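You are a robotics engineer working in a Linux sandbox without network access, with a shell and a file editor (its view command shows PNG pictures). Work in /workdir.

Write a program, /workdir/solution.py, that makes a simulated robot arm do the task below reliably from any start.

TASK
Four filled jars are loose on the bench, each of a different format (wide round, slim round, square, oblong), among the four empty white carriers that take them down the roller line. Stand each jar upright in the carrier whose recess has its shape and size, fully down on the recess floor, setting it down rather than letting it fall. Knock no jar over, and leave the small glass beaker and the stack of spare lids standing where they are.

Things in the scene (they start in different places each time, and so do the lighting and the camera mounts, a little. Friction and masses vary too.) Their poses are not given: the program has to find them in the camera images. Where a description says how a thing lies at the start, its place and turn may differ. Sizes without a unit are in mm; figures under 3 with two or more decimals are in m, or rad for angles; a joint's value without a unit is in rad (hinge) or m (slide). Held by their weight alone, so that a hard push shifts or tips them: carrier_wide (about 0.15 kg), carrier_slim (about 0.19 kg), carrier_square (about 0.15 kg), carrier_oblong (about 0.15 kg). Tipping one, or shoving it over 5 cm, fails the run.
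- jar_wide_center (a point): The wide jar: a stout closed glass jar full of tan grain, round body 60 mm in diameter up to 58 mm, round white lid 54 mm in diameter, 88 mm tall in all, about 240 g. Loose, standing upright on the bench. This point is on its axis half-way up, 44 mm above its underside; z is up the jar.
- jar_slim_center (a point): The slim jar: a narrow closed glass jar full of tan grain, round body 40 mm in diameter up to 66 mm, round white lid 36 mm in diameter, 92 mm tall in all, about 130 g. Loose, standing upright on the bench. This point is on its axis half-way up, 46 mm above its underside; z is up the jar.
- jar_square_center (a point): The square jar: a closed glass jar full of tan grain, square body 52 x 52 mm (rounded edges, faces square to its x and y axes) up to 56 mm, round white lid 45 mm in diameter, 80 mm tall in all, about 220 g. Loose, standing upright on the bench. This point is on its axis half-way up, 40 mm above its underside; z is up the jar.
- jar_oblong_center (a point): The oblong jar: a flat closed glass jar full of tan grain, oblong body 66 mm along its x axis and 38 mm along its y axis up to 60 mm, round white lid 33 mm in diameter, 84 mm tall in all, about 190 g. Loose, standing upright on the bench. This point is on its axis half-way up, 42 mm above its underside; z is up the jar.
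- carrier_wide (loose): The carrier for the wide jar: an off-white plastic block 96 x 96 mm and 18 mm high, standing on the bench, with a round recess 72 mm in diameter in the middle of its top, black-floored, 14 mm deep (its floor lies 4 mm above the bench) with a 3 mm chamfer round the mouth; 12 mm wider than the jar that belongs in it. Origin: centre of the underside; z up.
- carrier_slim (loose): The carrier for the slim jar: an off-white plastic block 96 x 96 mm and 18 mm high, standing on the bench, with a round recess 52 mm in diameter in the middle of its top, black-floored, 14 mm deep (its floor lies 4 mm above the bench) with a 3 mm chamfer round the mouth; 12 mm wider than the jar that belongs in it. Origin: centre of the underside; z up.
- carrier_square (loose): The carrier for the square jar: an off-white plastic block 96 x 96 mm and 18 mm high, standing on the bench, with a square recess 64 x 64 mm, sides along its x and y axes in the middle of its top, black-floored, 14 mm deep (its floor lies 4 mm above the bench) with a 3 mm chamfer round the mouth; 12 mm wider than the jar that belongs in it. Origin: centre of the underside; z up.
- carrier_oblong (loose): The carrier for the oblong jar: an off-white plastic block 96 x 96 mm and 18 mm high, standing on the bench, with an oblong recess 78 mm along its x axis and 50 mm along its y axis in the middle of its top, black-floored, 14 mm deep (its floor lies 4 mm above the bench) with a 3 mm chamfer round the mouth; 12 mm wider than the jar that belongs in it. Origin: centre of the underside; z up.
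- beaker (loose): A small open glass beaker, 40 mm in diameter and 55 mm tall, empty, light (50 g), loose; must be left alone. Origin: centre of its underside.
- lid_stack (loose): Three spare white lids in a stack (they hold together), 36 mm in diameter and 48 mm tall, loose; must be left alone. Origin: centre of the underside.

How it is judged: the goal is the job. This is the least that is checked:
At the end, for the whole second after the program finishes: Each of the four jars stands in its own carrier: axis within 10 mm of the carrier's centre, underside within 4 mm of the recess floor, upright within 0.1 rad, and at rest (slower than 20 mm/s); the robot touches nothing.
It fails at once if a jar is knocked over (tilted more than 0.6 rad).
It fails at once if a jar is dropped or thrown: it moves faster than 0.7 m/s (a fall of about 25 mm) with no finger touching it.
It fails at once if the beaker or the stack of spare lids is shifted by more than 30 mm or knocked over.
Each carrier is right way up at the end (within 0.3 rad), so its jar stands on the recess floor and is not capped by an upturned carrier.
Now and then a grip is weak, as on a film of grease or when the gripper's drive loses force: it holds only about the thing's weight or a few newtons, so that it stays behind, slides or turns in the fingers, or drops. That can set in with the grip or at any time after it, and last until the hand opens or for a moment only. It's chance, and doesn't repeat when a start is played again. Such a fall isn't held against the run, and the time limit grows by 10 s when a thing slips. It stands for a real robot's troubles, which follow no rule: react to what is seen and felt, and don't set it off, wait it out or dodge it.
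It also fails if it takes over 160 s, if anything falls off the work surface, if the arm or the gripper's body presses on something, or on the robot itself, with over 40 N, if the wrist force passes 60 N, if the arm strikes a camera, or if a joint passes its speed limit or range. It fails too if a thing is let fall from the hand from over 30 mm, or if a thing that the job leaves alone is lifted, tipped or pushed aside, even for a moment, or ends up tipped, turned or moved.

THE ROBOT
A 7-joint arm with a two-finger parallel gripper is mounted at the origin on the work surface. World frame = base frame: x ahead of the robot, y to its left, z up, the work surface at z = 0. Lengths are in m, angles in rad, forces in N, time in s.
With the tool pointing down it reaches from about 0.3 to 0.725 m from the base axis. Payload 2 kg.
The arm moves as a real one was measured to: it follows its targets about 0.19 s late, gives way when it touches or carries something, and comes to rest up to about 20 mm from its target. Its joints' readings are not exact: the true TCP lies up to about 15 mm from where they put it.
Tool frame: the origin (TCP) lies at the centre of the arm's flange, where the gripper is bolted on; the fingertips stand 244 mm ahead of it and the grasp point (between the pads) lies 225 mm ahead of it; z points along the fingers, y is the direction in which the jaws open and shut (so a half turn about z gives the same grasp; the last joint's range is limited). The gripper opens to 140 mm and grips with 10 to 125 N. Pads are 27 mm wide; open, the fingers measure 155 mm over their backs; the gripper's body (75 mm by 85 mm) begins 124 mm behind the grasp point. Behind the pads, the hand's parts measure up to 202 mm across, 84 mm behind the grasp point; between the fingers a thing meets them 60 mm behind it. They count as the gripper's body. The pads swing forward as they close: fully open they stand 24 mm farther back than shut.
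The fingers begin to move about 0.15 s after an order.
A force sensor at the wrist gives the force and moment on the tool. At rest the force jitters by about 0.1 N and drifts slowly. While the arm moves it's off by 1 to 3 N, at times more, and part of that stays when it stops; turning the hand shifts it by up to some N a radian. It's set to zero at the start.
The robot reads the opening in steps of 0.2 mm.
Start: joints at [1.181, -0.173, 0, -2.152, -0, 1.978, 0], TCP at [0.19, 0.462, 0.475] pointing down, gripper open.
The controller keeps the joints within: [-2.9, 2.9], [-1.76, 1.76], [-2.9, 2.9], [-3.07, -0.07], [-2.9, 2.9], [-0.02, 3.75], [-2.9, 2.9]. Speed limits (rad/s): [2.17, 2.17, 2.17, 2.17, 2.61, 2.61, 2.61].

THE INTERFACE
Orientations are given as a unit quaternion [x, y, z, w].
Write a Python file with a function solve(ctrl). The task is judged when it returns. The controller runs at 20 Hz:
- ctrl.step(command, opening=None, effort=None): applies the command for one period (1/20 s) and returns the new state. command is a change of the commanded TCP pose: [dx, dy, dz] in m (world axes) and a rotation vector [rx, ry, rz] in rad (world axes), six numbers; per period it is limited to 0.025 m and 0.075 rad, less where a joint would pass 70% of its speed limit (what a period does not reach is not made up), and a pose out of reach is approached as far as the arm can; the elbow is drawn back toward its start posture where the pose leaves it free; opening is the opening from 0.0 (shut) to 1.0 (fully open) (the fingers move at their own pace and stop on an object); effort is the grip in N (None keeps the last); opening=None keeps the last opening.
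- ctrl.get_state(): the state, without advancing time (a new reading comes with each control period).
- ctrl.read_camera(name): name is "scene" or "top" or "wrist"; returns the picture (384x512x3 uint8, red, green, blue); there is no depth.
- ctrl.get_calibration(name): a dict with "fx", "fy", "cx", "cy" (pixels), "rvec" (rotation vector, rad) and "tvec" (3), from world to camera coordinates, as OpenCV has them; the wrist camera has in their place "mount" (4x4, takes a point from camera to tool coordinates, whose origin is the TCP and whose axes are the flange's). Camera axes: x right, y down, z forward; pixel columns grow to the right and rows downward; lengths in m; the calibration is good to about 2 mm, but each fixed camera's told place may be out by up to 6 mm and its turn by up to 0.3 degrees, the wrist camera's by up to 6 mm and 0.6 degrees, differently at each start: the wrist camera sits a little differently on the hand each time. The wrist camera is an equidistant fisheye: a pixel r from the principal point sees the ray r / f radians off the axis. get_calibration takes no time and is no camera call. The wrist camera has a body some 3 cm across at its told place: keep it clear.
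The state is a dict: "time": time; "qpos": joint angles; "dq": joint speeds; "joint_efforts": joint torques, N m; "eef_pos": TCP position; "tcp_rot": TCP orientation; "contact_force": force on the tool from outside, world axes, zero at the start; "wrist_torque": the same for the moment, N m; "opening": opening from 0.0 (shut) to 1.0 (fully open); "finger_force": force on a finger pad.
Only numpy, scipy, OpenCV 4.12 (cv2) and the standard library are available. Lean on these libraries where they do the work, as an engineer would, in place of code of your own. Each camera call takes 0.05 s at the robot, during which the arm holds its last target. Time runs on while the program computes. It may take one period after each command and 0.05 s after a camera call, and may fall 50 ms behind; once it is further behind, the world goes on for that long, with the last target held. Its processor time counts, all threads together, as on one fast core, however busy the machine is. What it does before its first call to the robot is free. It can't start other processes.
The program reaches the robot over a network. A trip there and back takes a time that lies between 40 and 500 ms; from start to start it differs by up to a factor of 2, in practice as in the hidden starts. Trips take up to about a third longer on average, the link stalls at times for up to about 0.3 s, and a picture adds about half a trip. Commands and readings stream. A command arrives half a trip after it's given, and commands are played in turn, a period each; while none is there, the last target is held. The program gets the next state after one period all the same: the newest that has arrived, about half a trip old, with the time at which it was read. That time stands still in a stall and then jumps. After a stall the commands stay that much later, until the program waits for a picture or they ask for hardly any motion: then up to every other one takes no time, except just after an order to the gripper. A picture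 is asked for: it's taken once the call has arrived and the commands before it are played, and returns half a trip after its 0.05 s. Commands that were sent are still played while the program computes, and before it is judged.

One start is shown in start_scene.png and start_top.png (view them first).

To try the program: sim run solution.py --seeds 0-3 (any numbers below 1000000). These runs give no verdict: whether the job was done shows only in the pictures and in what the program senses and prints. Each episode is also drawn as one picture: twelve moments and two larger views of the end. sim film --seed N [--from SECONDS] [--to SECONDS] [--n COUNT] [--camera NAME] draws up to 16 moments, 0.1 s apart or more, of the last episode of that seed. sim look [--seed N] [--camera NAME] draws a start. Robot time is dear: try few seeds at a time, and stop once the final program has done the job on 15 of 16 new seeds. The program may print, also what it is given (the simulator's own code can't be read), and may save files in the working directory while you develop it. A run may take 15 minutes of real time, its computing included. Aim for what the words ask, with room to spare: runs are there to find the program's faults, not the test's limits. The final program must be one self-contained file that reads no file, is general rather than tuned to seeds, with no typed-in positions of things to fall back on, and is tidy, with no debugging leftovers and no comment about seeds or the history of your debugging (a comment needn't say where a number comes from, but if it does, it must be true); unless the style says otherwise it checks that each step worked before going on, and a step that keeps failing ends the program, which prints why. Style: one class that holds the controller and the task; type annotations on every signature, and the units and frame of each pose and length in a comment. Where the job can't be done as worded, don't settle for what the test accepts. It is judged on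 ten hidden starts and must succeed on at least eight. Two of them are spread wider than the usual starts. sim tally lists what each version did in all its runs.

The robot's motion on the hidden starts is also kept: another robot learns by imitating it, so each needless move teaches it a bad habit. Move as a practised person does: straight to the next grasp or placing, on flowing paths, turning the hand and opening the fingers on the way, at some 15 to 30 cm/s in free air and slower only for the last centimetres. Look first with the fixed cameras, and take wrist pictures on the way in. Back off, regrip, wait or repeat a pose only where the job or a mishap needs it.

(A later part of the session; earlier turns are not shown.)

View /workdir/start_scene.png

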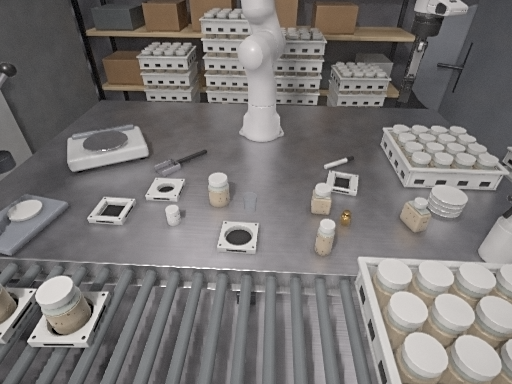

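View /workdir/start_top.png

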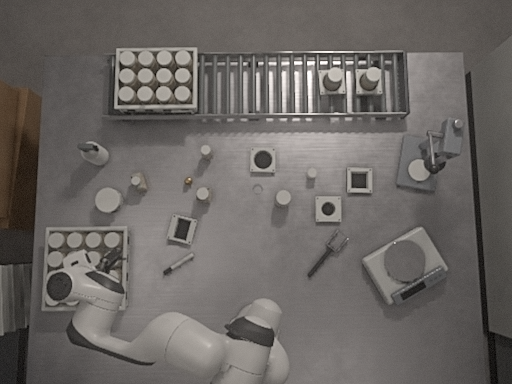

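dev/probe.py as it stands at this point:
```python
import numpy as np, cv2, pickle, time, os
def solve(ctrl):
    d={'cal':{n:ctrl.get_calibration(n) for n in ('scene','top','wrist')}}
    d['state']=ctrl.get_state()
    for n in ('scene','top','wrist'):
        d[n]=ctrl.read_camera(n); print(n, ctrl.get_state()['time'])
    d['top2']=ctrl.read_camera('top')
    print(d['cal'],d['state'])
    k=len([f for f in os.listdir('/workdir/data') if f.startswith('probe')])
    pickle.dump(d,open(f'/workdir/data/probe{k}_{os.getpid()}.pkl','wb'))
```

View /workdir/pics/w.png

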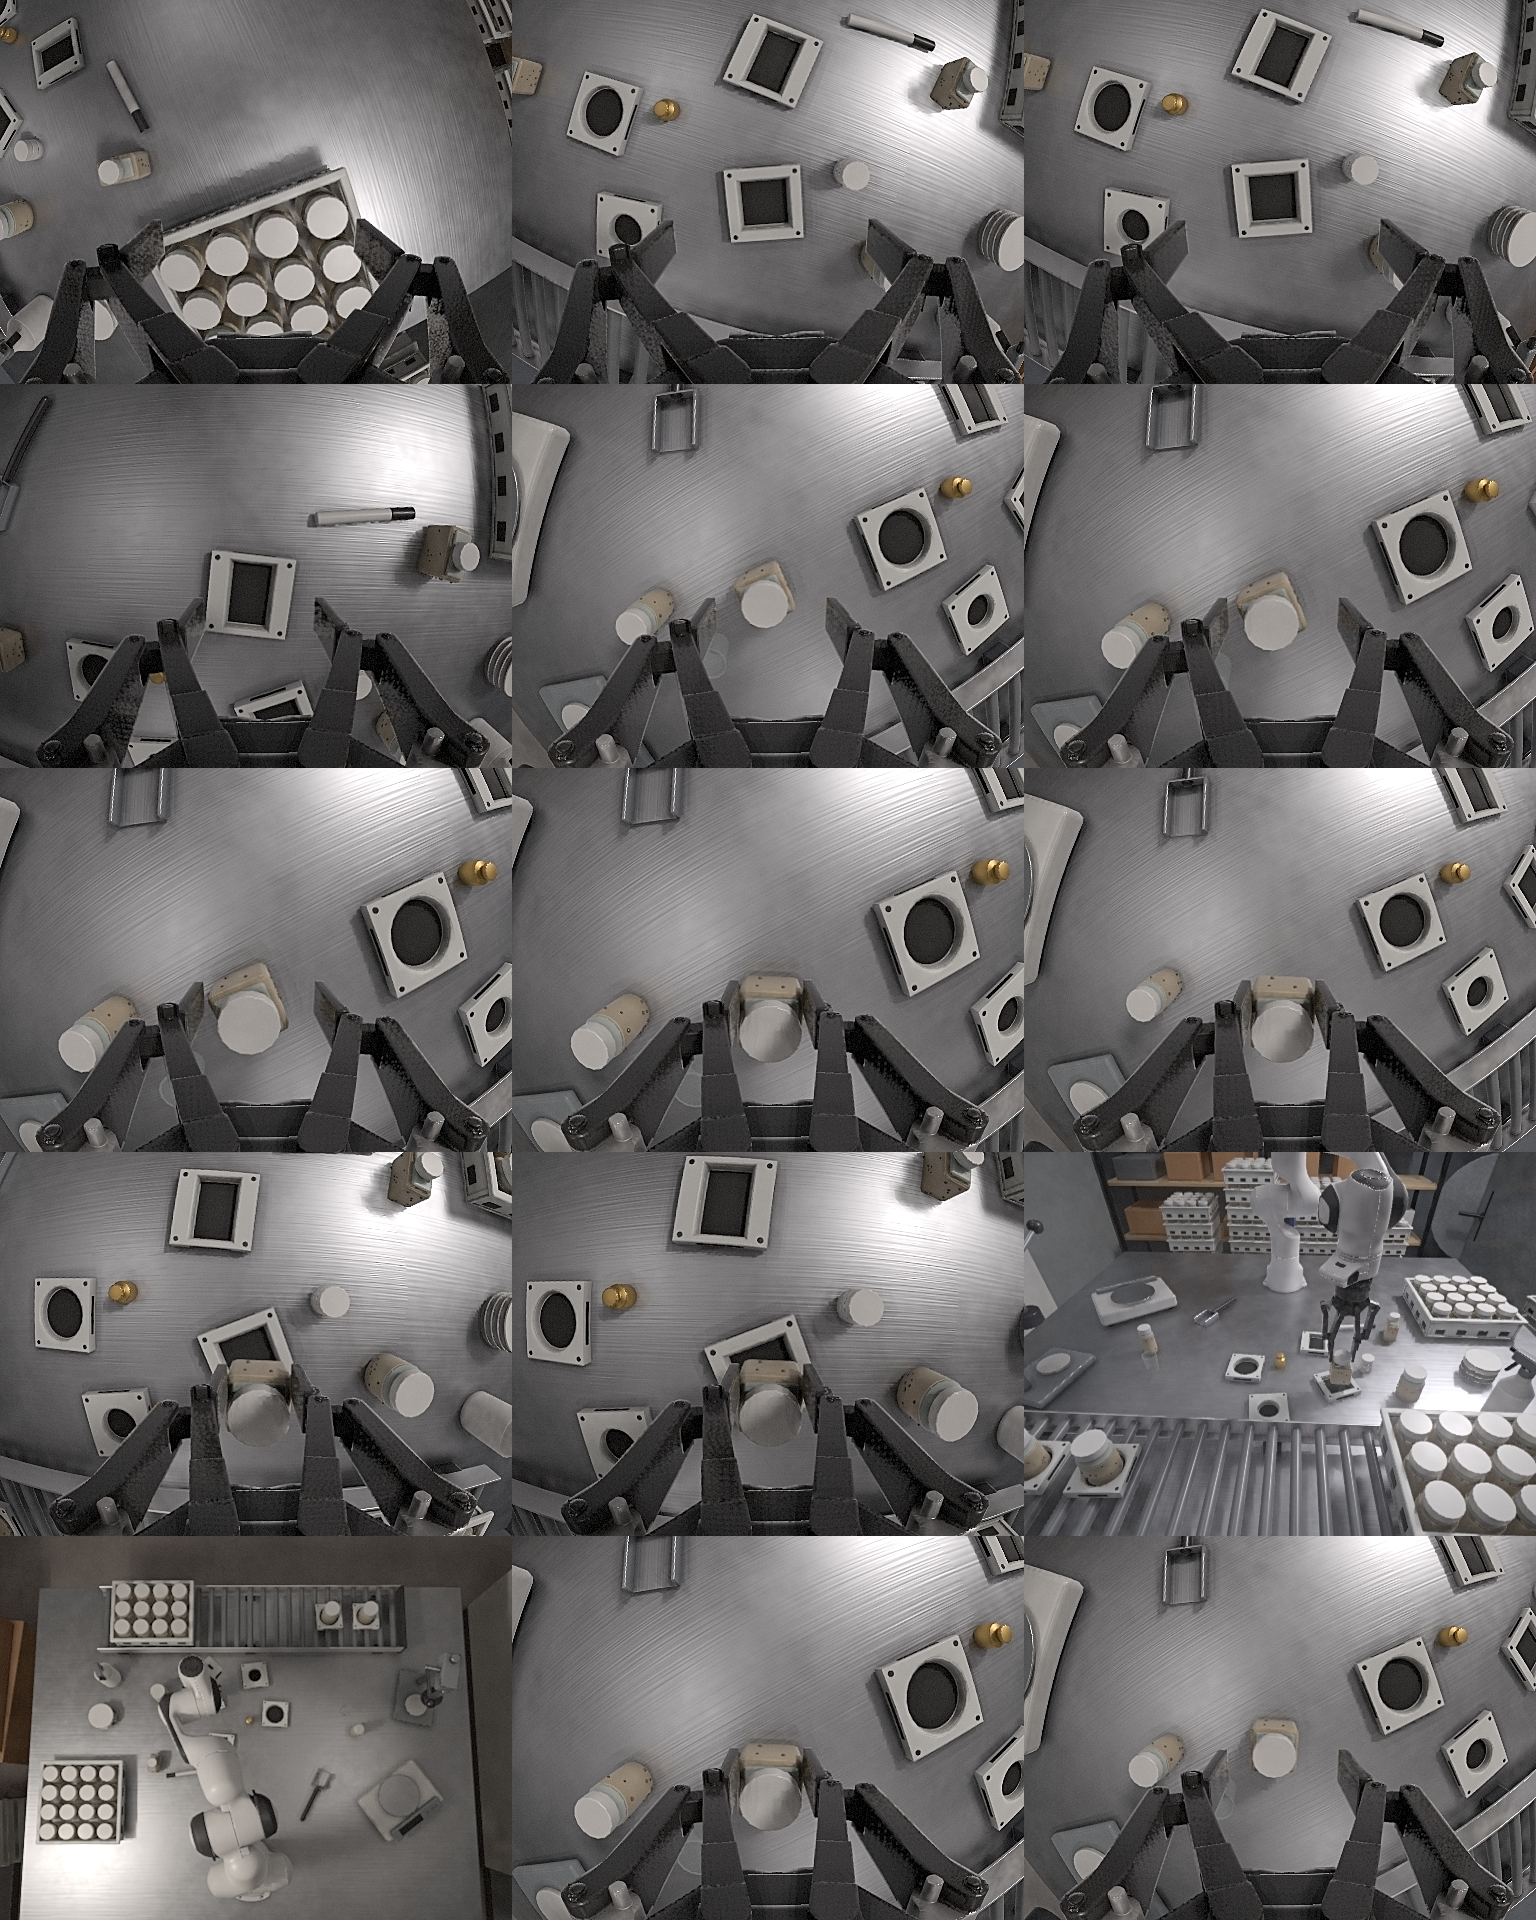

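```bash
cd /workdir; cat > dev/probe.py <<'E'
import pickle, os, uuid
def solve(ctrl):
    d={'cal':{n:ctrl.get_calibration(n) for n in ('scene','top','wrist')}}
    d['state']=ctrl.get_state()
    for n in ('scene','top','wrist'):
        d[n]=ctrl.read_camera(n)
    print('t',ctrl.get_state()['time'])
    pickle.dump(d,open(f'/workdir/data/probe_{uuid.uuid4().hex}.pkl','wb'))
E
sim run dev/probe.py --seeds 2-17 | grep " t "
python3 - <<'E'
import glob,pickle,cv2,numpy as np,os
T=[cv2.imread(f'looks/top_{s}.png')[...,::-1].astype(float) for s in range(24)]
for f in glob.glob('data/probe*'):
    d=pickle.load(open(f,'rb')); s=int(np.argmin([np.abs(t-d['top']).mean() for t in T])); os.rename(f,f'data/start_{s}.pkl')
rows=[]
for s in (1,4,6,8,11,12,13,14):
    d=pickle.load(open(f'data/start_{s}.pkl','rb'));r=[]
    for n,(a,b) in (('top',(110,280)),('scene',(130,300))):
        im=cv2.GaussianBlur(d[n].astype(np.float32),(0,0),.8)+5
        c=np.log(im[...,0])-np.log(im[...,2])
        c-=cv2.medianBlur(np.clip(c*255+128,0,255).astype(np.uint8),41)/255.-128/255
        r.append(cv2.resize(np.clip(c*600+60,0,255).astype(np.uint8)[a:b,60:460],None,fx=1.8,fy=1.3))
    rows.append(np.hstack(r))
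cv2.imwrite('pics/c.png',np.vstack(rows))
cal,L,P=pickle.load(open('data/dyn.pkl','rb'))
z=lambda i,x,y:cv2.resize(P[i][1][y:y+160,x:x+200,::-1],None,fx=4,fy=4,interpolation=cv2.INTER_CUBIC)
cv2.imwrite('pics/z.png',np.vstack([np.hstack([z(3,160,140),z(5,160,160)]),np.hstack([z(10,160,150),z(10,312,150)]),np.hstack([z(7,20,180),z(7,312,60)])]))
E
ls data
```

View /workdir/pics/c.png

View /workdir/pics/z.png

```text
    t 0.6667
    t 0.5
    t 0.7
    t 0.5333
    t 0.575
    t 0.6
    t 0.5
    t 0.7167
    t 0.5667
    t 0.5333
    t 0.575
    t 0.625
    t 0.5
    t 0.6333
    t 0.4917
    t 0.575
dyn.pkl
start_0.pkl
start_1.pkl
start_10.pkl
start_11.pkl
start_12.pkl
start_13.pkl
start_14.pkl
start_15.pkl
start_16.pkl
start_17.pkl
start_2.pkl
start_3.pkl
start_4.pkl
start_5.pkl
start_6.pkl
start_7.pkl
start_8.pkl
start_9.pkl
```

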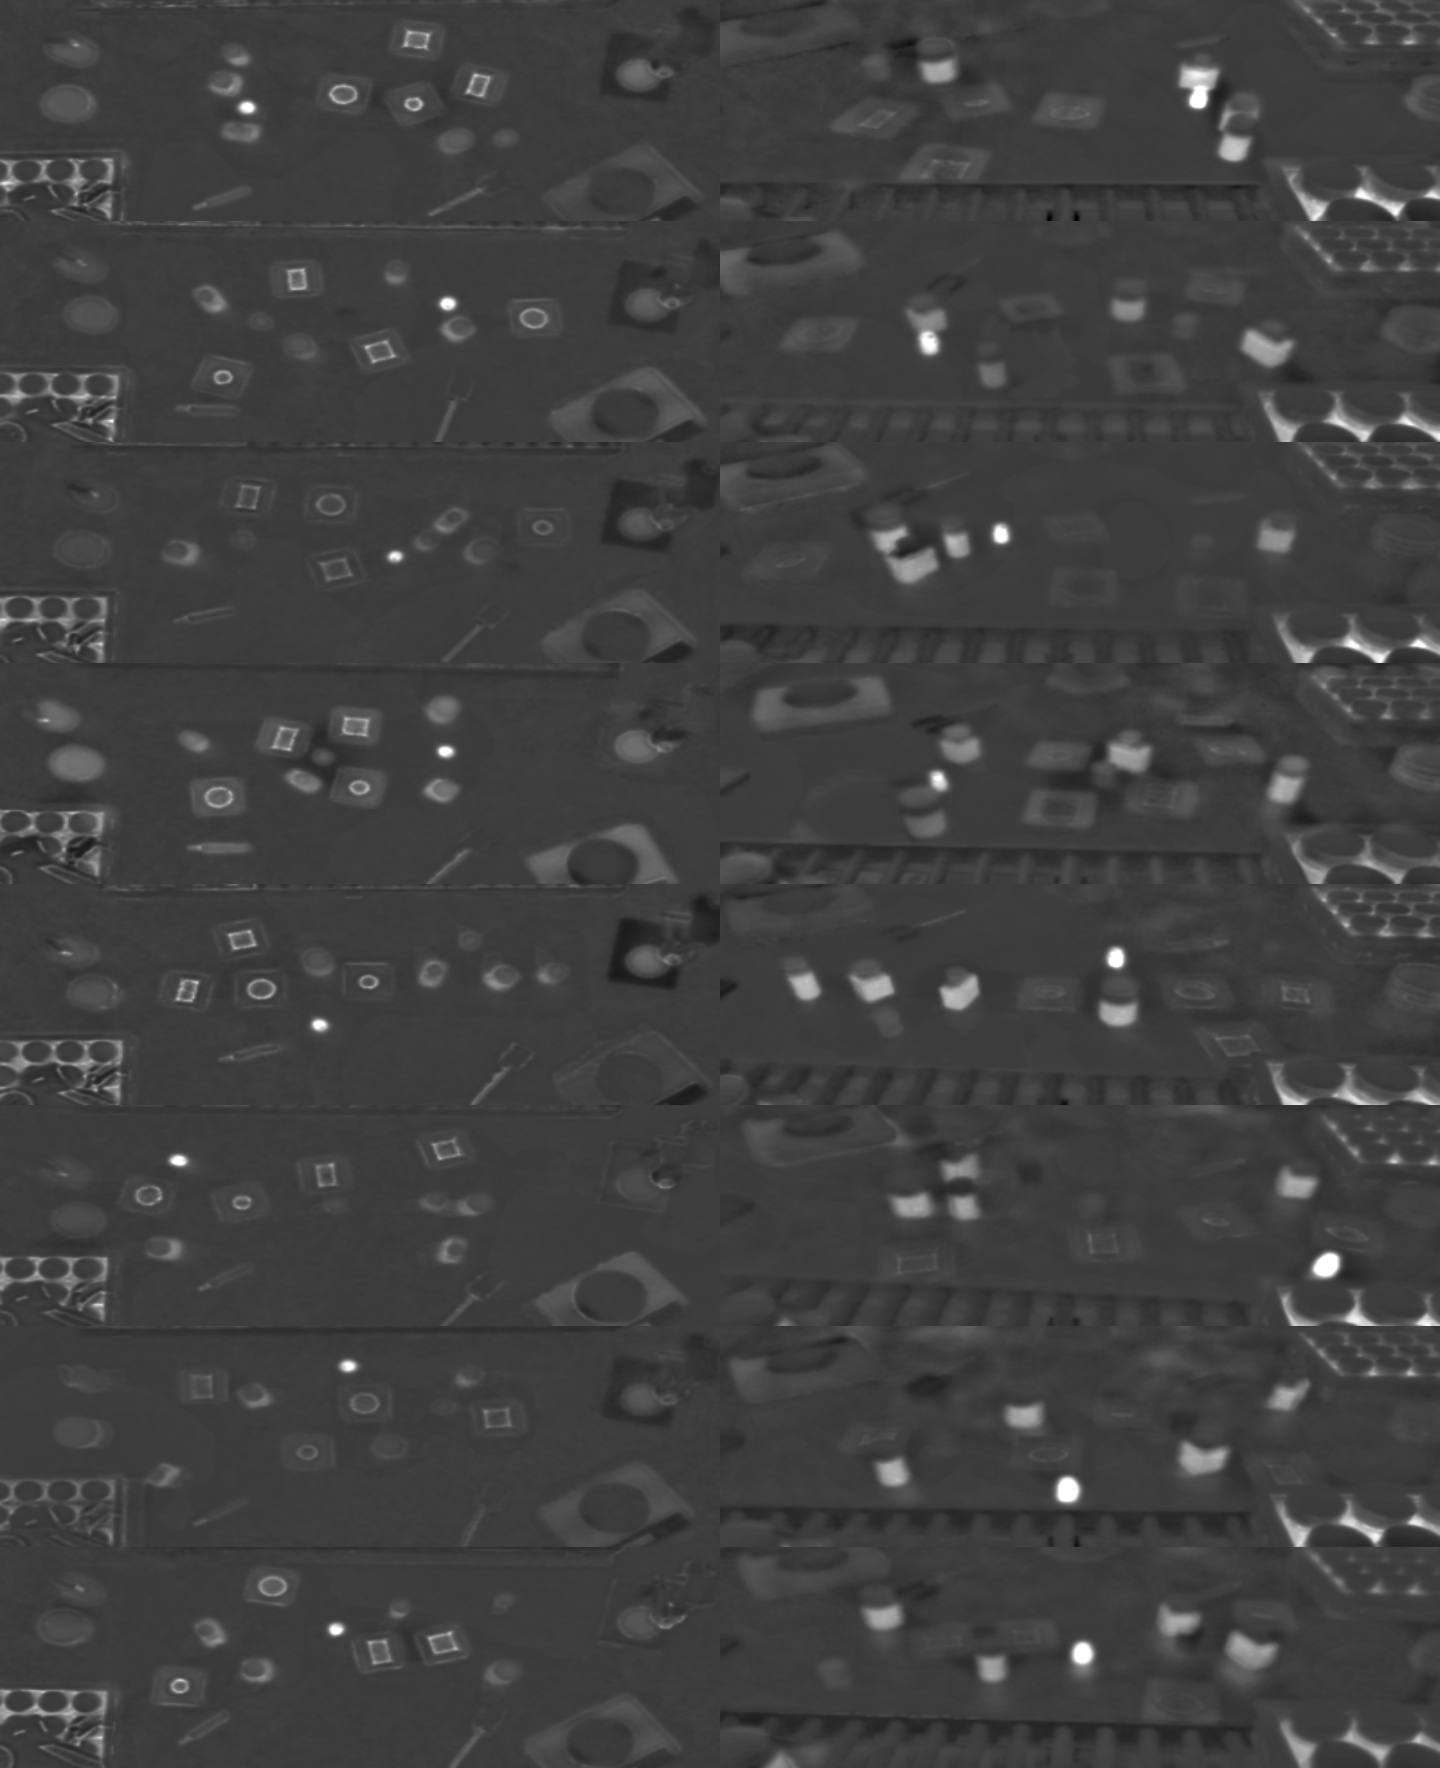

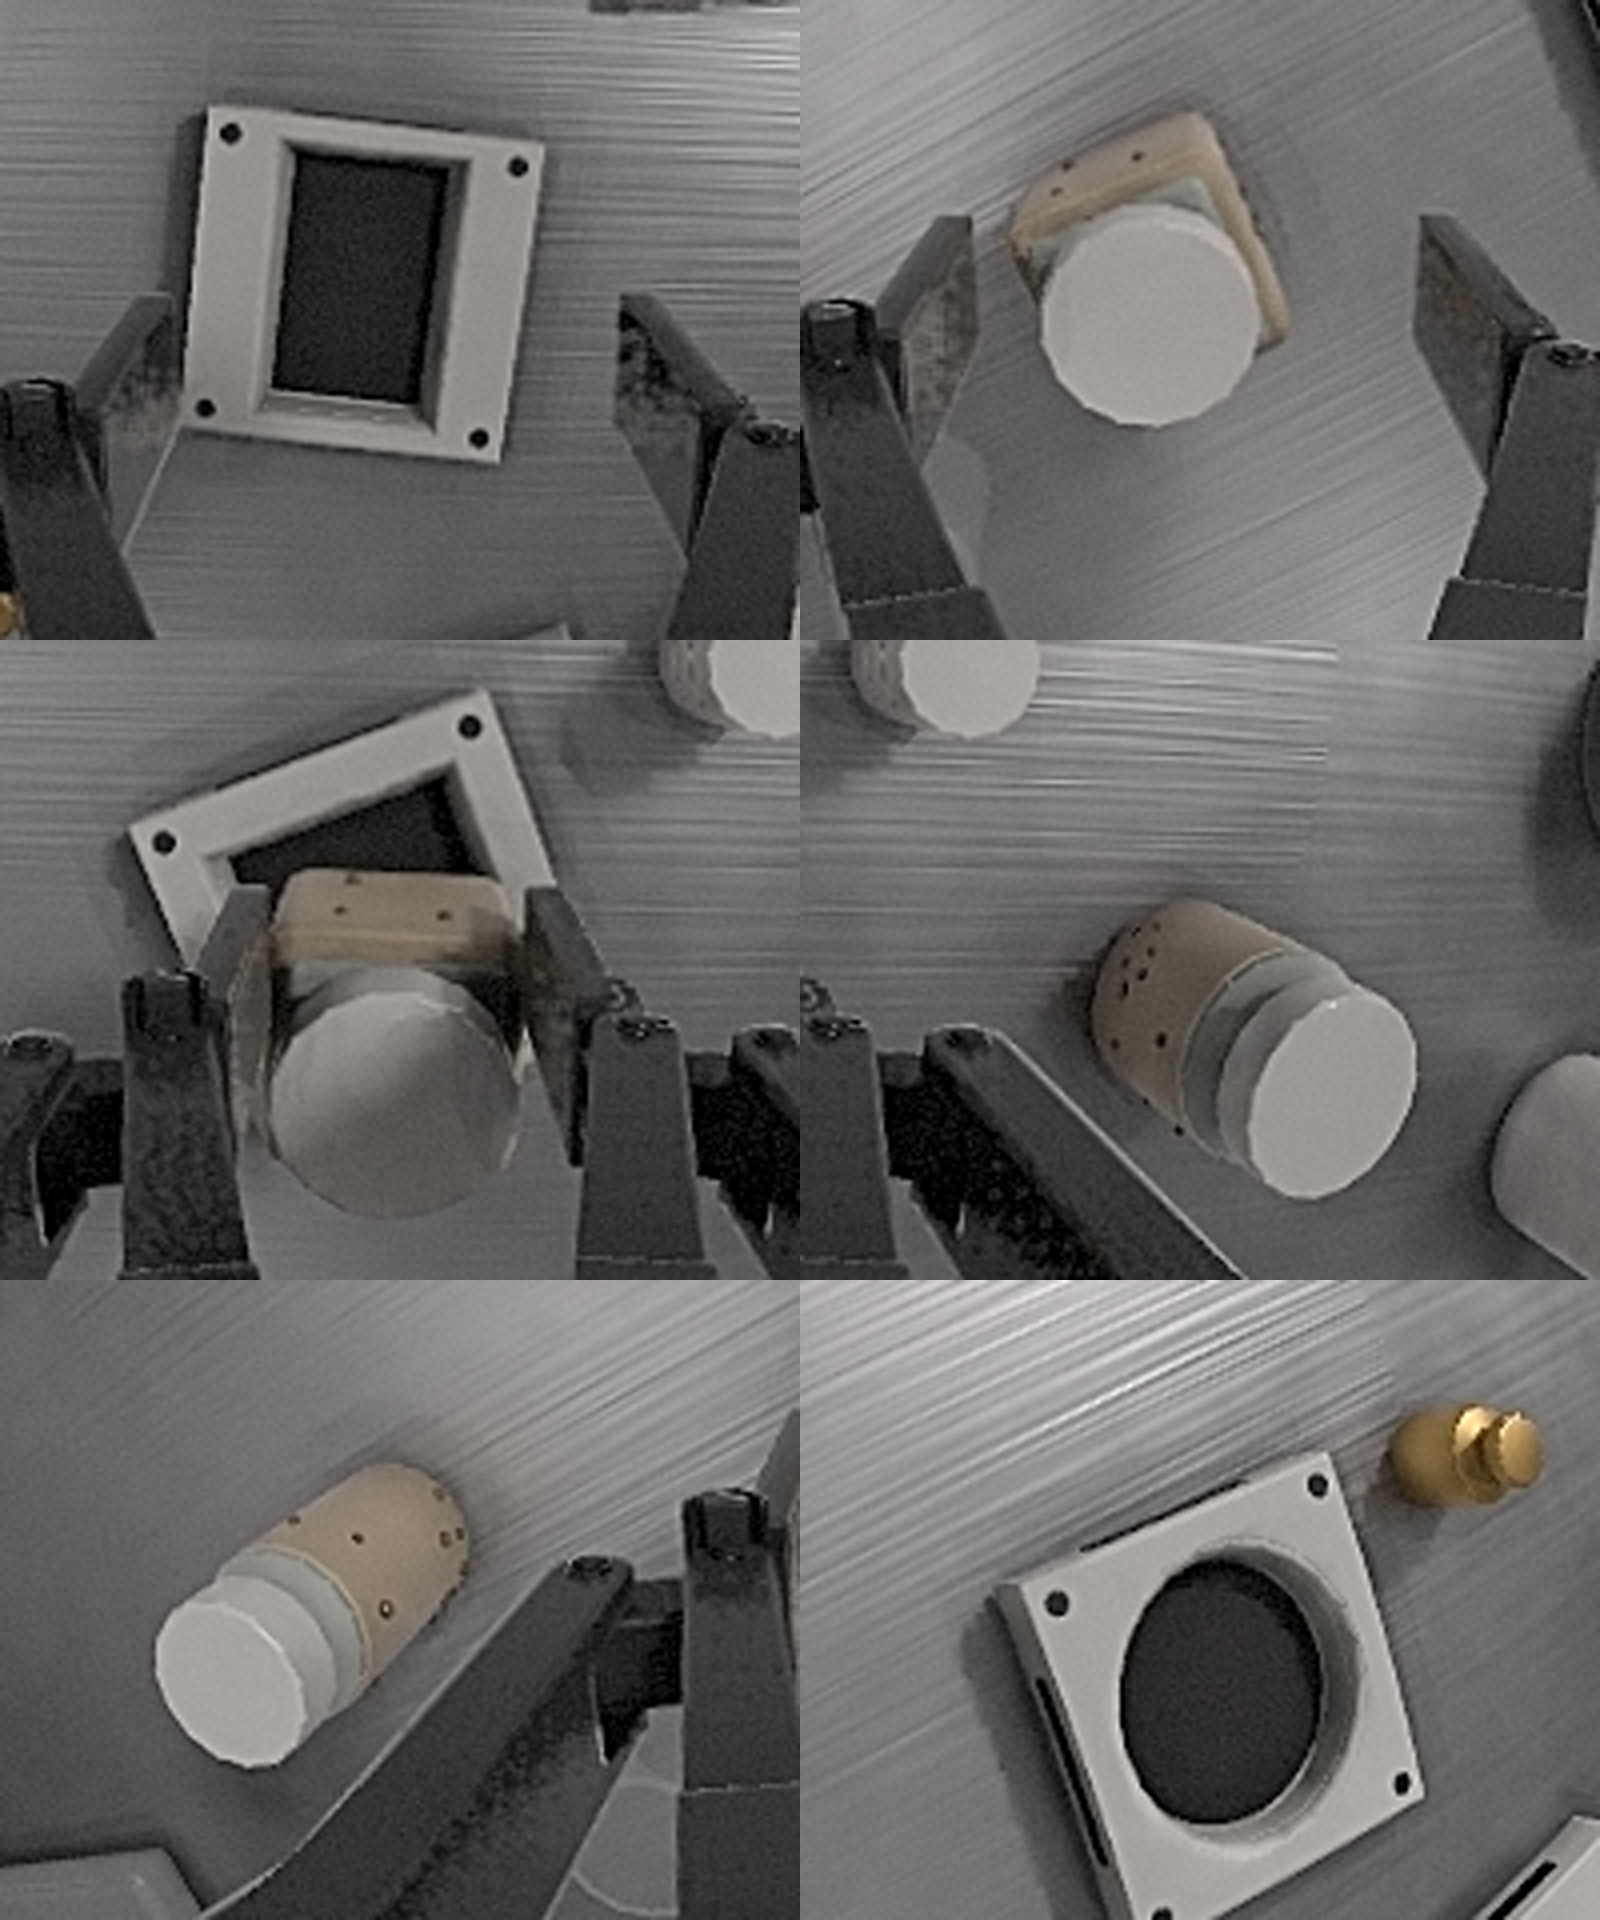

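```bash
cd /workdir; cat > dev/vision.py <<'E'
from __future__ import annotations

import itertools
from dataclasses import dataclass, replace
from functools import lru_cache
from typing import Any, Callable, NamedTuple, Sequence

import cv2
import numpy as np
from scipy import ndimage
from scipy.optimize import linear_sum_assignment
from scipy.spatial.transform import Rotation

Array = np.ndarray
cv2.setNumThreads(1)


# ---------------------------------------------------------------- shapes

class Prism(NamedTuple):
    """An upright prism with a rounded-rectangle section; m, in its owner's frame."""
    half_x: float
    half_y: float
    corner: float
    bottom: float
    top: float


def cylinder(diameter: float, bottom: float, top: float) -> Prism:
    """A round prism; m, in its owner's frame."""
    return Prism(diameter / 2, diameter / 2, diameter / 2, bottom, top)


BLOCK = Prism(0.048, 0.048, 0.0005, 0.0, 0.018)
FLOOR = 0.004     # m, recess floor above the bench
THROAT = 0.015    # m, foot of the chamfer above the bench
DOT = 0.0395      # m, carrier frame: |x| and |y| of the four black corner dots

# The solids of each kind of thing, with the origin at the centre of its underside.
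# Jars: body, lid. Carriers: block, recess.
SOLIDS: dict[str, tuple[Prism, ...]] = {
    "jar_wide": (cylinder(0.060, 0, 0.058), cylinder(0.054, 0.072, 0.088)),
    "jar_slim": (cylinder(0.040, 0, 0.066), cylinder(0.036, 0.076, 0.092)),
    "jar_square": (Prism(0.026, 0.026, 0.005, 0, 0.056), cylinder(0.045, 0.066, 0.080)),
    "jar_oblong": (Prism(0.033, 0.019, 0.005, 0, 0.060), cylinder(0.033, 0.070, 0.084)),
    "carrier_wide": (BLOCK, cylinder(0.072, FLOOR, THROAT)),
    "carrier_slim": (BLOCK, cylinder(0.052, FLOOR, THROAT)),
    "carrier_square": (BLOCK, Prism(0.032, 0.032, 0.0005, FLOOR, THROAT)),
    "carrier_oblong": (BLOCK, Prism(0.039, 0.025, 0.0005, FLOOR, THROAT)),
    "lid_stack": (cylinder(0.036, 0, 0.048),),
    "beaker": (cylinder(0.040, 0, 0.055),),
    "weight": (cylinder(0.030, 0, 0.045),),
}
FORMATS = ("wide", "slim", "square", "oblong")
JARS = tuple("jar_" + name for name in FORMATS)
CARRIERS = tuple("carrier_" + name for name in FORMATS)


@dataclass
class Thing:
    """A thing that was seen."""
    kind: str
    pose: Array         # 4x4, m, from the thing's frame to that of the views it was fitted in
    score: float = 0.0  # how well its outline matched, about 0 (not at all) to 1


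def make_pose(position: Sequence[float], yaw: float = 0.0) -> Array:
    """The 4x4 pose at a position (m) and a turn about z (rad) in the parent frame."""
    c, s = np.cos(yaw), np.sin(yaw)
    return np.array([[c, -s, 0, position[0]], [s, c, 0, position[1]], [0, 0, 1, position[2]], [0, 0, 0, 1.0]])


def rigid(rotation: Rotation, position: Array) -> Array:
    """The 4x4 pose with this orientation and position (m) in the parent frame."""
    pose = make_pose(position)
    pose[:3, :3] = rotation.as_matrix()
    return pose


def apply(pose: Array, points: Array) -> Array:
    """Points (m) taken from a pose's own frame to its parent frame."""
    return points @ pose[:3, :3].T + pose[:3, 3]


def yaw_of(pose: Array) -> float:
    """The heading (rad) of a pose's x axis in its parent frame."""
    return float(np.arctan2(pose[1, 0], pose[0, 0]))


def wrap(angle: float, period: float = 2 * np.pi) -> float:
    """The angle (rad) less the nearest whole number of periods."""
    return (angle + period / 2) % period - period / 2


def symmetry(kind: str) -> float:
    """The least turn (rad) after which a thing looks the same; 0 if it is round."""
    if kind.endswith("oblong"):
        return np.pi
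    return np.pi / 2 if kind.endswith("square") or kind in CARRIERS else 0.0


def distance_to(prism: Prism, points: Array) -> Array:
    """Signed distance (m) of points in the prism's frame from its section, negative inside."""
    x = np.abs(points[..., 0]) - prism.half_x + prism.corner
    y = np.abs(points[..., 1]) - prism.half_y + prism.corner
    return np.hypot(np.maximum(x, 0), np.maximum(y, 0)) + np.minimum(np.maximum(x, y), 0) - prism.corner


def support(prism: Prism, directions: Array) -> Array:
    """The section's outermost points (m, prism frame) along unit xy directions."""
    core = np.array([prism.half_x, prism.half_y]) - prism.corner
    return np.sign(directions) * core + prism.corner * directions


def grid(*axes: Sequence[float]) -> Array:
    """Every combination of the axes' values, one to a row."""
    return np.stack(np.meshgrid(*axes, indexing="ij"), axis=-1).reshape(-1, len(axes))


def span(reach: float, step: float) -> Array:
    """Values from -reach to reach, a step apart."""
    count = round(reach / step)
    return np.arange(-count, count + 1) * step


# ---------------------------------------------------------------- outlines
# An outline has a row for each sample of an edge: its point (3, m), its tangent (3, anticlockwise
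# round the inside as the camera sees it) and the weights of three cues: a step in brightness
# either way, a dark inside, a tan inside.

STEP, DARK, TAN, LID = (1.0, 0.0, 0.0), (0.0, 1.0, 0.0), (0.0, 0.0, 1.0), (0.75, 0.0, 0.25)


def samples(points: Array, tangents: Array, cue: Sequence[float]) -> Array:
    """Outline rows for points (m) and tangents in one frame."""
    rows = np.empty((len(points), 9))
    rows[:, :3], rows[:, 3:6], rows[:, 6:] = points, tangents, cue
    return rows


@lru_cache(maxsize=None)
def rim(prism: Prism, height: float, cue: tuple[float, ...], count: int) -> Array:
    """Evenly spaced samples round a prism at a height (m, prism frame)."""
    angles = np.linspace(0, 2 * np.pi, 129) + 0.01
    corners = support(prism, np.c_[np.cos(angles), np.sin(angles)])
    arc = np.r_[0, np.cumsum(np.linalg.norm(np.diff(corners, axis=0), axis=1))]
    along = (np.arange(count) + 0.5) / count * arc[-1]
    x, y, normal = (np.interp(along, arc, values) for values in (*corners.T, angles))
    return samples(np.c_[x, y, np.full(count, height)], np.c_[-np.sin(normal), np.cos(normal), 0 * x], cue)


def faces(rows: Array, eye: Array) -> Array:
    """Which samples of a rim lie on a side that faces the eye (m, same frame)."""
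    sight = eye - rows[:, :3]
    return sight[:, 0] * rows[:, 4] - sight[:, 1] * rows[:, 3] > 0


def flanks(prism: Prism, eye: Array, cue: Sequence[float], count: int) -> Array:
    """The two upright silhouette edges of a prism seen from the eye (m, prism frame)."""
    heights = prism.bottom + (np.arange(count) + 0.5) / count * (prism.top - prism.bottom)
    distance = max(np.hypot(eye[0], eye[1]), 1e-6)
    edges = []
    for side in (1, -1):
        angle = np.arctan2(eye[1], eye[0]) + side * np.arccos(min(prism.half_y / distance, 1.0))
        foot = support(prism, np.array([np.cos(angle), np.sin(angle)]))
        edges.append(samples(np.c_[np.tile(foot, (count, 1)), heights], np.array([0, 0, side]), cue))
    return np.vstack(edges)


def sight_at(points: Array, eye: Array, heights: Array | float) -> Array:
    """Where the lines from the eye to the points cross the given z; all m, one frame."""
    return points + (eye - points) * ((heights - points[:, 2]) / (eye[2] - points[:, 2]))[..., None]


def covers(prism: Prism, points: Array, eye: Array, margin: float) -> Array:
    """Which points a prism, grown by a margin, hides from the eye; all m, prism frame."""
    heights = np.linspace(prism.bottom, prism.top, 6)[:, None]
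    return ((distance_to(prism, sight_at(points, eye, heights)) < margin) & (heights > points[:, 2])).any(axis=0)


def own_outline(kind: str, eye: Array) -> Array:
    """The edges of a thing that show from the eye (m); both in the thing's frame."""
    if kind in CARRIERS:
        block, recess = SOLIDS[kind]
        floor, throat = rim(recess, FLOOR, DARK, 40), rim(recess, THROAT, DARK, 40)
        floor = floor[distance_to(recess, sight_at(floor[:, :3], eye, THROAT)) < 0]
        throat = throat[distance_to(recess, sight_at(throat[:, :3], eye, FLOOR)) < 0]
        dot = rim(cylinder(0.006, 0, 0), block.top, DARK, 6)
        dots = [dot + np.r_[corner, np.zeros(7)] for corner in grid([-DOT, DOT], [-DOT, DOT])]
        return np.vstack([rim(block, block.top, STEP, 48), floor, throat, *dots])
    body = SOLIDS[kind][0]
    cue = TAN if kind in JARS or kind == "weight" else STEP
    foot = rim(body, 0.001, cue, 32)
    sides = np.vstack([foot[faces(foot, eye)], flanks(body, eye, cue, 7)])
    if kind not in JARS:
        return np.vstack([sides, rim(body, body.top, cue, 24)])
    lid = SOLIDS[kind][1]
    shoulder = rim(body, body.top - 0.003, TAN, 32)
    sides = np.vstack([sides, shoulder[~faces(shoulder, eye)]]) if symmetry(kind) else sides
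    skirt = rim(lid, lid.bottom, STEP, 24)
    return np.vstack([sides[~covers(lid, sides[:, :3], eye, 0.001)], skirt[faces(skirt, eye)],
                      flanks(lid, eye, STEP, 2), rim(lid, lid.top, LID, 32)])


def moved(rows: Array, pose: Array) -> Array:
    """An outline taken from a pose's own frame to its parent frame."""
    return np.c_[apply(pose, rows[:, :3]), rows[:, 3:6] @ pose[:3, :3].T, rows[:, 6:]]


# ---------------------------------------------------------------- pictures

@dataclass
class View:
    """A picture, ready for matching, and the camera that took it."""
    lens: dict[str, Any]  # fx, fy, cx, cy in pixels
    fisheye: bool
    pose: Array           # 4x4, m, from the camera frame to the frame things are fitted in
    slopes: Array         # per pixel: contrast-normalised gradients of brightness and warmth
    brightness: Array     # per pixel: log of the grey level
    warmth: Array         # per pixel: log of red over blue


def make_view(picture: Array, lens: dict[str, Any], pose: Array) -> View:
    """Prepare a picture from a camera at a pose (4x4, m, in the frame things are fitted in)."""
    red, green, blue = cv2.split(cv2.log(cv2.GaussianBlur(picture.astype(np.float32) + 20, (0, 0), 0.8)))
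    brightness, warmth = (red + green + blue) / 3, red - blue
    slopes = []
    for channel, noise in ((brightness, 0.012), (warmth, 0.008)):
        du, dv = (cv2.Sobel(channel, -1, *order, scale=1 / 8) for order in ((1, 0), (0, 1)))
        contrast = cv2.sqrt(2 * cv2.blur(du * du + dv * dv, (7, 7)) + noise ** 2)
        slopes += [du / contrast, dv / contrast]
    return View(lens, "mount" in lens, pose, cv2.merge(slopes), brightness, warmth)


def project(view: View, points: Array) -> Array:
    """Pixels (column, row) of points (m, the view's frame)."""
    local = ((points - view.pose[:3, 3]) @ view.pose[:3, :3]).astype(np.float32)
    x, y, z = local[..., 0], local[..., 1], local[..., 2]
    if view.fisheye:
        off_axis = np.sqrt(x * x + y * y) + 1e-9
        z = off_axis / np.arctan2(off_axis, z)
    lens = view.lens
    return np.stack([lens["fx"] * x / z + lens["cx"], lens["fy"] * y / z + lens["cy"]], axis=-1)


def lookup(image: Array, pixels: Array) -> Array:
    """An image's values at a 2-D array of pixels; 0 outside it."""
    return cv2.remap(image, pixels.astype(np.float32), None, cv2.INTER_LINEAR)


def outline(thing: Thing, view: View, others: Sequence[Thing] = ()) -> Array:
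    """The thing's edges (m, the view's frame) that lie in the picture and behind no other jar."""
    eye = view.pose[:3, 3]
    rows = moved(own_outline(thing.kind, apply(np.linalg.inv(thing.pose), eye)), thing.pose)
    pixels = project(view, rows[:, :3])
    shows = ((pixels > 3) & (pixels < np.array(view.warmth.shape[::-1]) - 4)).all(axis=1)
    for other in others:
        if other.kind in JARS and other.kind != thing.kind:
            inverse = np.linalg.inv(other.pose)
            body, lid = SOLIDS[other.kind]
            shows &= ~covers(body._replace(top=lid.top), apply(inverse, rows[:, :3]), apply(inverse, eye), 0.001)
    return rows[shows]


def edge_normals(view: View, rows: Array) -> tuple[Array, Array, Array]:
    """Pixels of an outline, their outward unit normals, and weights that fade end-on edges."""
    pixels = project(view, rows[:, :3])
    along = project(view, rows[:, :3] + 0.001 * rows[:, 3:6]) - pixels
    length = np.linalg.norm(along, axis=1) + 1e-9
    full = view.lens["fx"] * 0.001 / np.linalg.norm(rows[:, :3] - view.pose[:3, 3], axis=1)
    return pixels, np.c_[-along[:, 1], along[:, 0]] / length[:, None], np.minimum(1.4 * length / full, 1)


def response(view: View, rows: Array, pixels: Array, normals: Array) -> Array:
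    """How strongly the picture shows each sample's edge at pixels (trials x samples x 2)."""
    light_u, light_v, warm_u, warm_v = cv2.split(lookup(view.slopes, pixels))
    u, v = normals.T.astype(np.float32)
    step, dark, tan = rows[:, 6:].T.astype(np.float32)
    light, light_askew = light_u * u + light_v * v, np.abs(light_u * v - light_v * u)
    warm, warm_askew = warm_u * u + warm_v * v, np.abs(warm_u * v - warm_v * u)
    return np.maximum(step * np.abs(light) + dark * light - (step + dark) * light_askew
                      - tan * (warm + warm_askew), -0.2)


Evidence = Sequence[tuple[View, Array]]  # views, each with an outline in their common frame


def match(evidence: Evidence, shifts: Array) -> Array:
    """The mean edge response of the outlines for each shift (m, the views' frame)."""
    total, weight = np.zeros(len(shifts)), 5.0
    for view, rows in evidence:
        if len(rows):
            _, normals, weights = edge_normals(view, rows)
            total += response(view, rows, project(view, rows[:, :3] + shifts[:, None]), normals) @ weights
            weight += weights.sum()
    return total / weight


def align(evidence: Evidence, pivot: Array, sigma: Sequence[float], reaches: Sequence[float] = (2.5, 1.5, 1.5)) -> Array:
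    """The small motion (4x4, the views' frame) that lays outlines on the nearest edges.

    sigma is its expected size: along x, y, z (m), then about them (rad) through the pivot (m).
    Each round looks for edges within one of the reaches (pixels).
    """
    def motion(values: Array) -> Array:
        turn = Rotation.from_rotvec(values[3:] * sigma[3:])
        return rigid(turn, pivot + values[:3] * sigma[:3] - turn.apply(pivot))

    evidence = [(view, rows) for view, rows in evidence if len(rows)]
    nudges = np.array([motion(0.1 * unit) for unit in np.eye(6)])
    estimate = np.zeros(6)
    for reach in reaches:
        hessian, gradient = np.eye(6), -estimate
        offsets = span(reach, 0.25)
        for view, rows in evidence:
            rows = moved(rows, motion(estimate))
            pixels, normals, weights = edge_normals(view, rows)
            profile = response(view, rows, pixels + offsets[:, None, None] * normals, normals)
            peak = profile.max(axis=0)
            crest = np.maximum(profile - 0.7 * peak, 0) + 1e-9
            found = offsets @ crest / crest.sum(axis=0)
            weights = weights * np.clip(peak, 0, 1) ** 2 / (1 + (2 * found / reach) ** 2)
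            jacobian = np.array([((project(view, apply(nudge, rows[:, :3])) - pixels) * normals).sum(axis=1)
                                 for nudge in nudges]) / 0.1
            hessian = hessian + (jacobian * weights) @ jacobian.T
            gradient = gradient + (jacobian * weights) @ found
        estimate = estimate + np.linalg.solve(hessian, gradient)
    return motion(estimate)


IN_PLANE = (0.004, 0.004, 0, 0, 0, 0.1)
NO_SHIFT = np.zeros((1, 3))


def fit(guess: Thing, sees: Callable[[Thing], Evidence], shifts: Array, turns: Sequence[float],
        sigma: Sequence[float] = IN_PLANE) -> Thing:
    """The best pose near a guess: try shifts (m, the views' frame) and turns (rad), then align."""
    trials = [Thing(guess.kind, guess.pose @ make_pose((0, 0, 0), turn)) for turn in turns]
    scores = np.array([match(sees(trial), shifts) for trial in trials])
    turn, shift = np.unravel_index(scores.argmax(), scores.shape)
    best = Thing(guess.kind, make_pose(shifts[shift]) @ trials[turn].pose)
    best.pose = align(sees(best), best.pose[:3, 3], sigma) @ best.pose
    best.score = float(match(sees(best), NO_SHIFT)[0])
    return best


def all_turns(kind: str) -> Array:
    """Trial turns (rad) that cover every way a thing can stand."""
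    return np.arange(0, max(symmetry(kind) - 0.01, 0.01), np.pi / 16)


# ---------------------------------------------------------------- the survey of the bench

CELL = 0.004  # m
BENCH_X, BENCH_Y = np.arange(0.2, 0.76, CELL), np.arange(-0.6, 0.6, CELL)  # m, map frame
BENCH = grid(BENCH_X, BENCH_Y, [0.0])
WITHIN_REACH = np.abs(np.linalg.norm(BENCH, axis=1) - 0.53) < 0.24


def peaks(scores: Array, count: int) -> Array:
    """Places (m, map frame) of the highest local maxima of scores given for the BENCH cells."""
    table = scores.reshape(len(BENCH_X), len(BENCH_Y))
    cells = np.flatnonzero((table == ndimage.maximum_filter(table, 15)).ravel() & WITHIN_REACH)
    return BENCH[cells[np.argsort(-scores[cells])[:count]]]


def from_above(view: View, image: Array, height: float) -> Array:
    """An image of a view resampled on the BENCH cells, raised to a height (m, map frame)."""
    return lookup(image, project(view, BENCH + (0, 0, height)).reshape(len(BENCH_X), len(BENCH_Y), 2))


def assign(kinds: Sequence[str], places: Array, views: Sequence[View], others: Sequence[Thing] = ()) -> list[Thing]:
    """Share out candidate places (m, map frame) among kinds of things by how well each fits."""
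    def sees(thing: Thing) -> Evidence:
        return [(view, outline(thing, view, others)) for view in views]

    shifts = grid(span(0.006, 0.003), span(0.006, 0.003), [0])
    fits = [[fit(Thing(kind, make_pose(place)), sees, shifts, all_turns(kind)) for place in places] for kind in kinds]
    scores = np.array([[thing.score for thing in row] for row in fits])
    if DEBUG: print(places[:, :2].round(2).tolist()); print(scores.round(2))
    return [fits[row][column] for row, column in zip(*linear_sum_assignment(scores, maximize=True))]


def find_carriers(top: View) -> list[Thing]:
    """The four carriers (map frame): dark patches ringed with white, told apart by outline."""
    plan = from_above(top, top.brightness, BLOCK.top)
    ring = np.zeros((25, 25), np.uint8)
    cv2.circle(ring, (12, 12), 11, 1)
    contrast = cv2.erode(cv2.dilate(plan, np.ones((3, 3))), ring) - cv2.blur(plan, (9, 9))
    contrast = np.maximum(contrast, 0)
    places = peaks(cv2.GaussianBlur(contrast, (0, 0), 2).ravel(), 5)
    return assign(CARRIERS, places, [top])


def registered(view: View, things: Sequence[Thing]) -> View:
    """The view, with its camera's pose corrected so that it sees the things (map frame) in place."""
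    rows = np.vstack([outline(thing, view) for thing in things])
    shifts = grid(span(0.03, 0.003), span(0.024, 0.003), [0])
    shift = make_pose(shifts[match([(view, rows)], shifts).argmax()])
    rows = moved(rows, shift)
    motion = align([(view, rows)], rows[:, :3].mean(axis=0), (0.004, 0.004, 0.002, 0.003, 0.003, 0.005)) @ shift
    return replace(view, pose=np.linalg.inv(motion) @ view.pose)


def lid_scores(top: View, diameter: float, height: float) -> Array:
    """For each BENCH cell, how well a lid of this diameter (m) shows at a height (m) above it."""
    return match([(top, rim(cylinder(diameter, 0, 0), height, LID, 16))], BENCH)


def clear_of(things: Sequence[Thing], margin: float) -> Array:
    """Which BENCH cells lie more than a margin (m) from all the things (map frame)."""
    free = np.ones(len(BENCH), bool)
    for thing in things:
        free &= distance_to(SOLIDS[thing.kind][0], apply(np.linalg.inv(thing.pose), BENCH)) > margin
    return free


def find_jars(top: View, scene: View, carriers: Sequence[Thing]) -> list[Thing]:
    """The four jars (map frame): a lid seen from above over tan grain seen from the side."""
    lids = np.max([lid_scores(top, diameter, 0.086) for diameter in (0.035, 0.045, 0.054)], axis=0)
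    warmth = cv2.blur(scene.warmth - np.median(scene.warmth), (5, 5))
    grain = np.clip(from_above(scene, warmth, 0.02).ravel() / 0.2, 0, 1)
    places = peaks((lids + 0.4 * grain) * clear_of(carriers, 0.015), 8)
    return assign(JARS, places, [top, scene])
DEBUG=False
E
cat > dev/t1.py <<'E'
import sys,pickle,time;sys.path.insert(0,'dev')
from vision import *
import vision
def fixed(d,n):
    c=d['cal'][n];return make_view(d[n],c,np.linalg.inv(rigid(Rotation.from_rotvec(c['rvec']),c['tvec'])))
def draw(im,v,things,k,others=()):
    im=cv2.resize(im[...,::-1],None,fx=k,fy=k,interpolation=cv2.INTER_CUBIC)
    for t in things:
        rows=t if isinstance(t,np.ndarray) else outline(t,v,others)
        if not len(rows): continue
        p=(project(v,rows[:,:3])+.5)*k-.5
        for q,r in zip(p,rows): cv2.circle(im,(int(q[0]*8),int(q[1]*8)),7,(0,255,0) if r[7] else (255,0,0) if r[8]>.5 else (0,0,255),-1,shift=3)
        if not isinstance(t,np.ndarray): cv2.putText(im,t.kind.split('_')[-1][:3]+'%.2f'%t.score,(int(p[:,0].max()),int(p[:,1].min())),0,.5,(0,255,255),1)
    return im
if __name__=='__main__':
    out=[]
    vision.DEBUG=len(sys.argv)>1
    for s in (map(int,sys.argv[1:]) if len(sys.argv)>1 else range(18)):
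        d=pickle.load(open(f'data/start_{s}.pkl','rb'));t0=time.process_time()
        top,sc=fixed(d,'top'),fixed(d,'scene')
        C=find_carriers(top);t1=time.process_time();sc2=registered(sc,C);J=find_jars(top,sc2,C)
        print(s,'%.2f %.2f'%(t1-t0,time.process_time()-t1),[round(t.score,2) for t in C+J],((sc2.pose-sc.pose)[:3,3]*1e3).round())
        out.append(np.hstack([draw(d['top'],top,C+J,3)[360:800,330:1200],draw(d['scene'],sc2,C+J,3)[400:840,240:1400]]))
    for i in range(0,len(out),4): cv2.imwrite(f'pics/d{i//4}.png',np.vstack(out[i:i+4]))
E
OMP_NUM_THREADS=1 python3 dev/t1.py
```

View /workdir/pics/d0.png

```text
Traceback (most recent call last):
  File "/workdir/dev/t1.py", line 21, in <module>
    C=find_carriers(top);t1=time.process_time();sc2=registered(sc,C);J=find_jars(top,sc2,C)
                                                                       ~~~~~~~~~^^^^^^^^^^^
  File "/workdir/dev/vision.py", line 420, in find_jars
    lids = np.max([lid_scores(top, diameter, 0.086) for diameter in (0.035, 0.045, 0.054)], axis=0)
                   ~~~~~~~~~~^^^^^^^^^^^^^^^^^^^^^^
  File "/workdir/dev/vision.py", line 407, in lid_scores
    return match([(top, rim(cylinder(diameter, 0, 0), height, LID, 16))], BENCH)
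  File "/workdir/dev/vision.py", line 294, in match
    total += response(view, rows, project(view, rows[:, :3] + shifts[:, None]), normals) @ weights
             ~~~~~~~~^^^^^^^^^^^^^^^^^^^^^^^^^^^^^^^^^^^^^^^^^^^^^^^^^^^^^^^^^^^^^^^^^^^
  File "/workdir/dev/vision.py", line 276, in response
    light_u, light_v, warm_u, warm_v = cv2.split(lookup(view.slopes, pixels))
                                                 ~~~~~~^^^^^^^^^^^^^^^^^^^^^
  File "/workdir/dev/vision.py", line 248, in lookup
    return cv2.remap(image, pixels.astype(np.float32), None, cv2.INTER_LINEAR)
           ~~~~~~~~~^^^^^^^^^^^^^^^^^^^^^^^^^^^^^^^^^^^^^^^^^^^^^^^^^^^^^^^^^^
cv2.error: OpenCV(4.12.0) /io/opencv/modules/imgproc/src/imgwarp.cpp:1713: error: (-215:Assertion failed) dst.cols < SHRT_MAX && dst.rows < SHRT_MAX && src.cols < SHRT_MAX && src.rows < SHRT_MAX in function 'remap'
```

```text
The path /workdir/pics/d0.png does not exist. Please provide a valid path.
```

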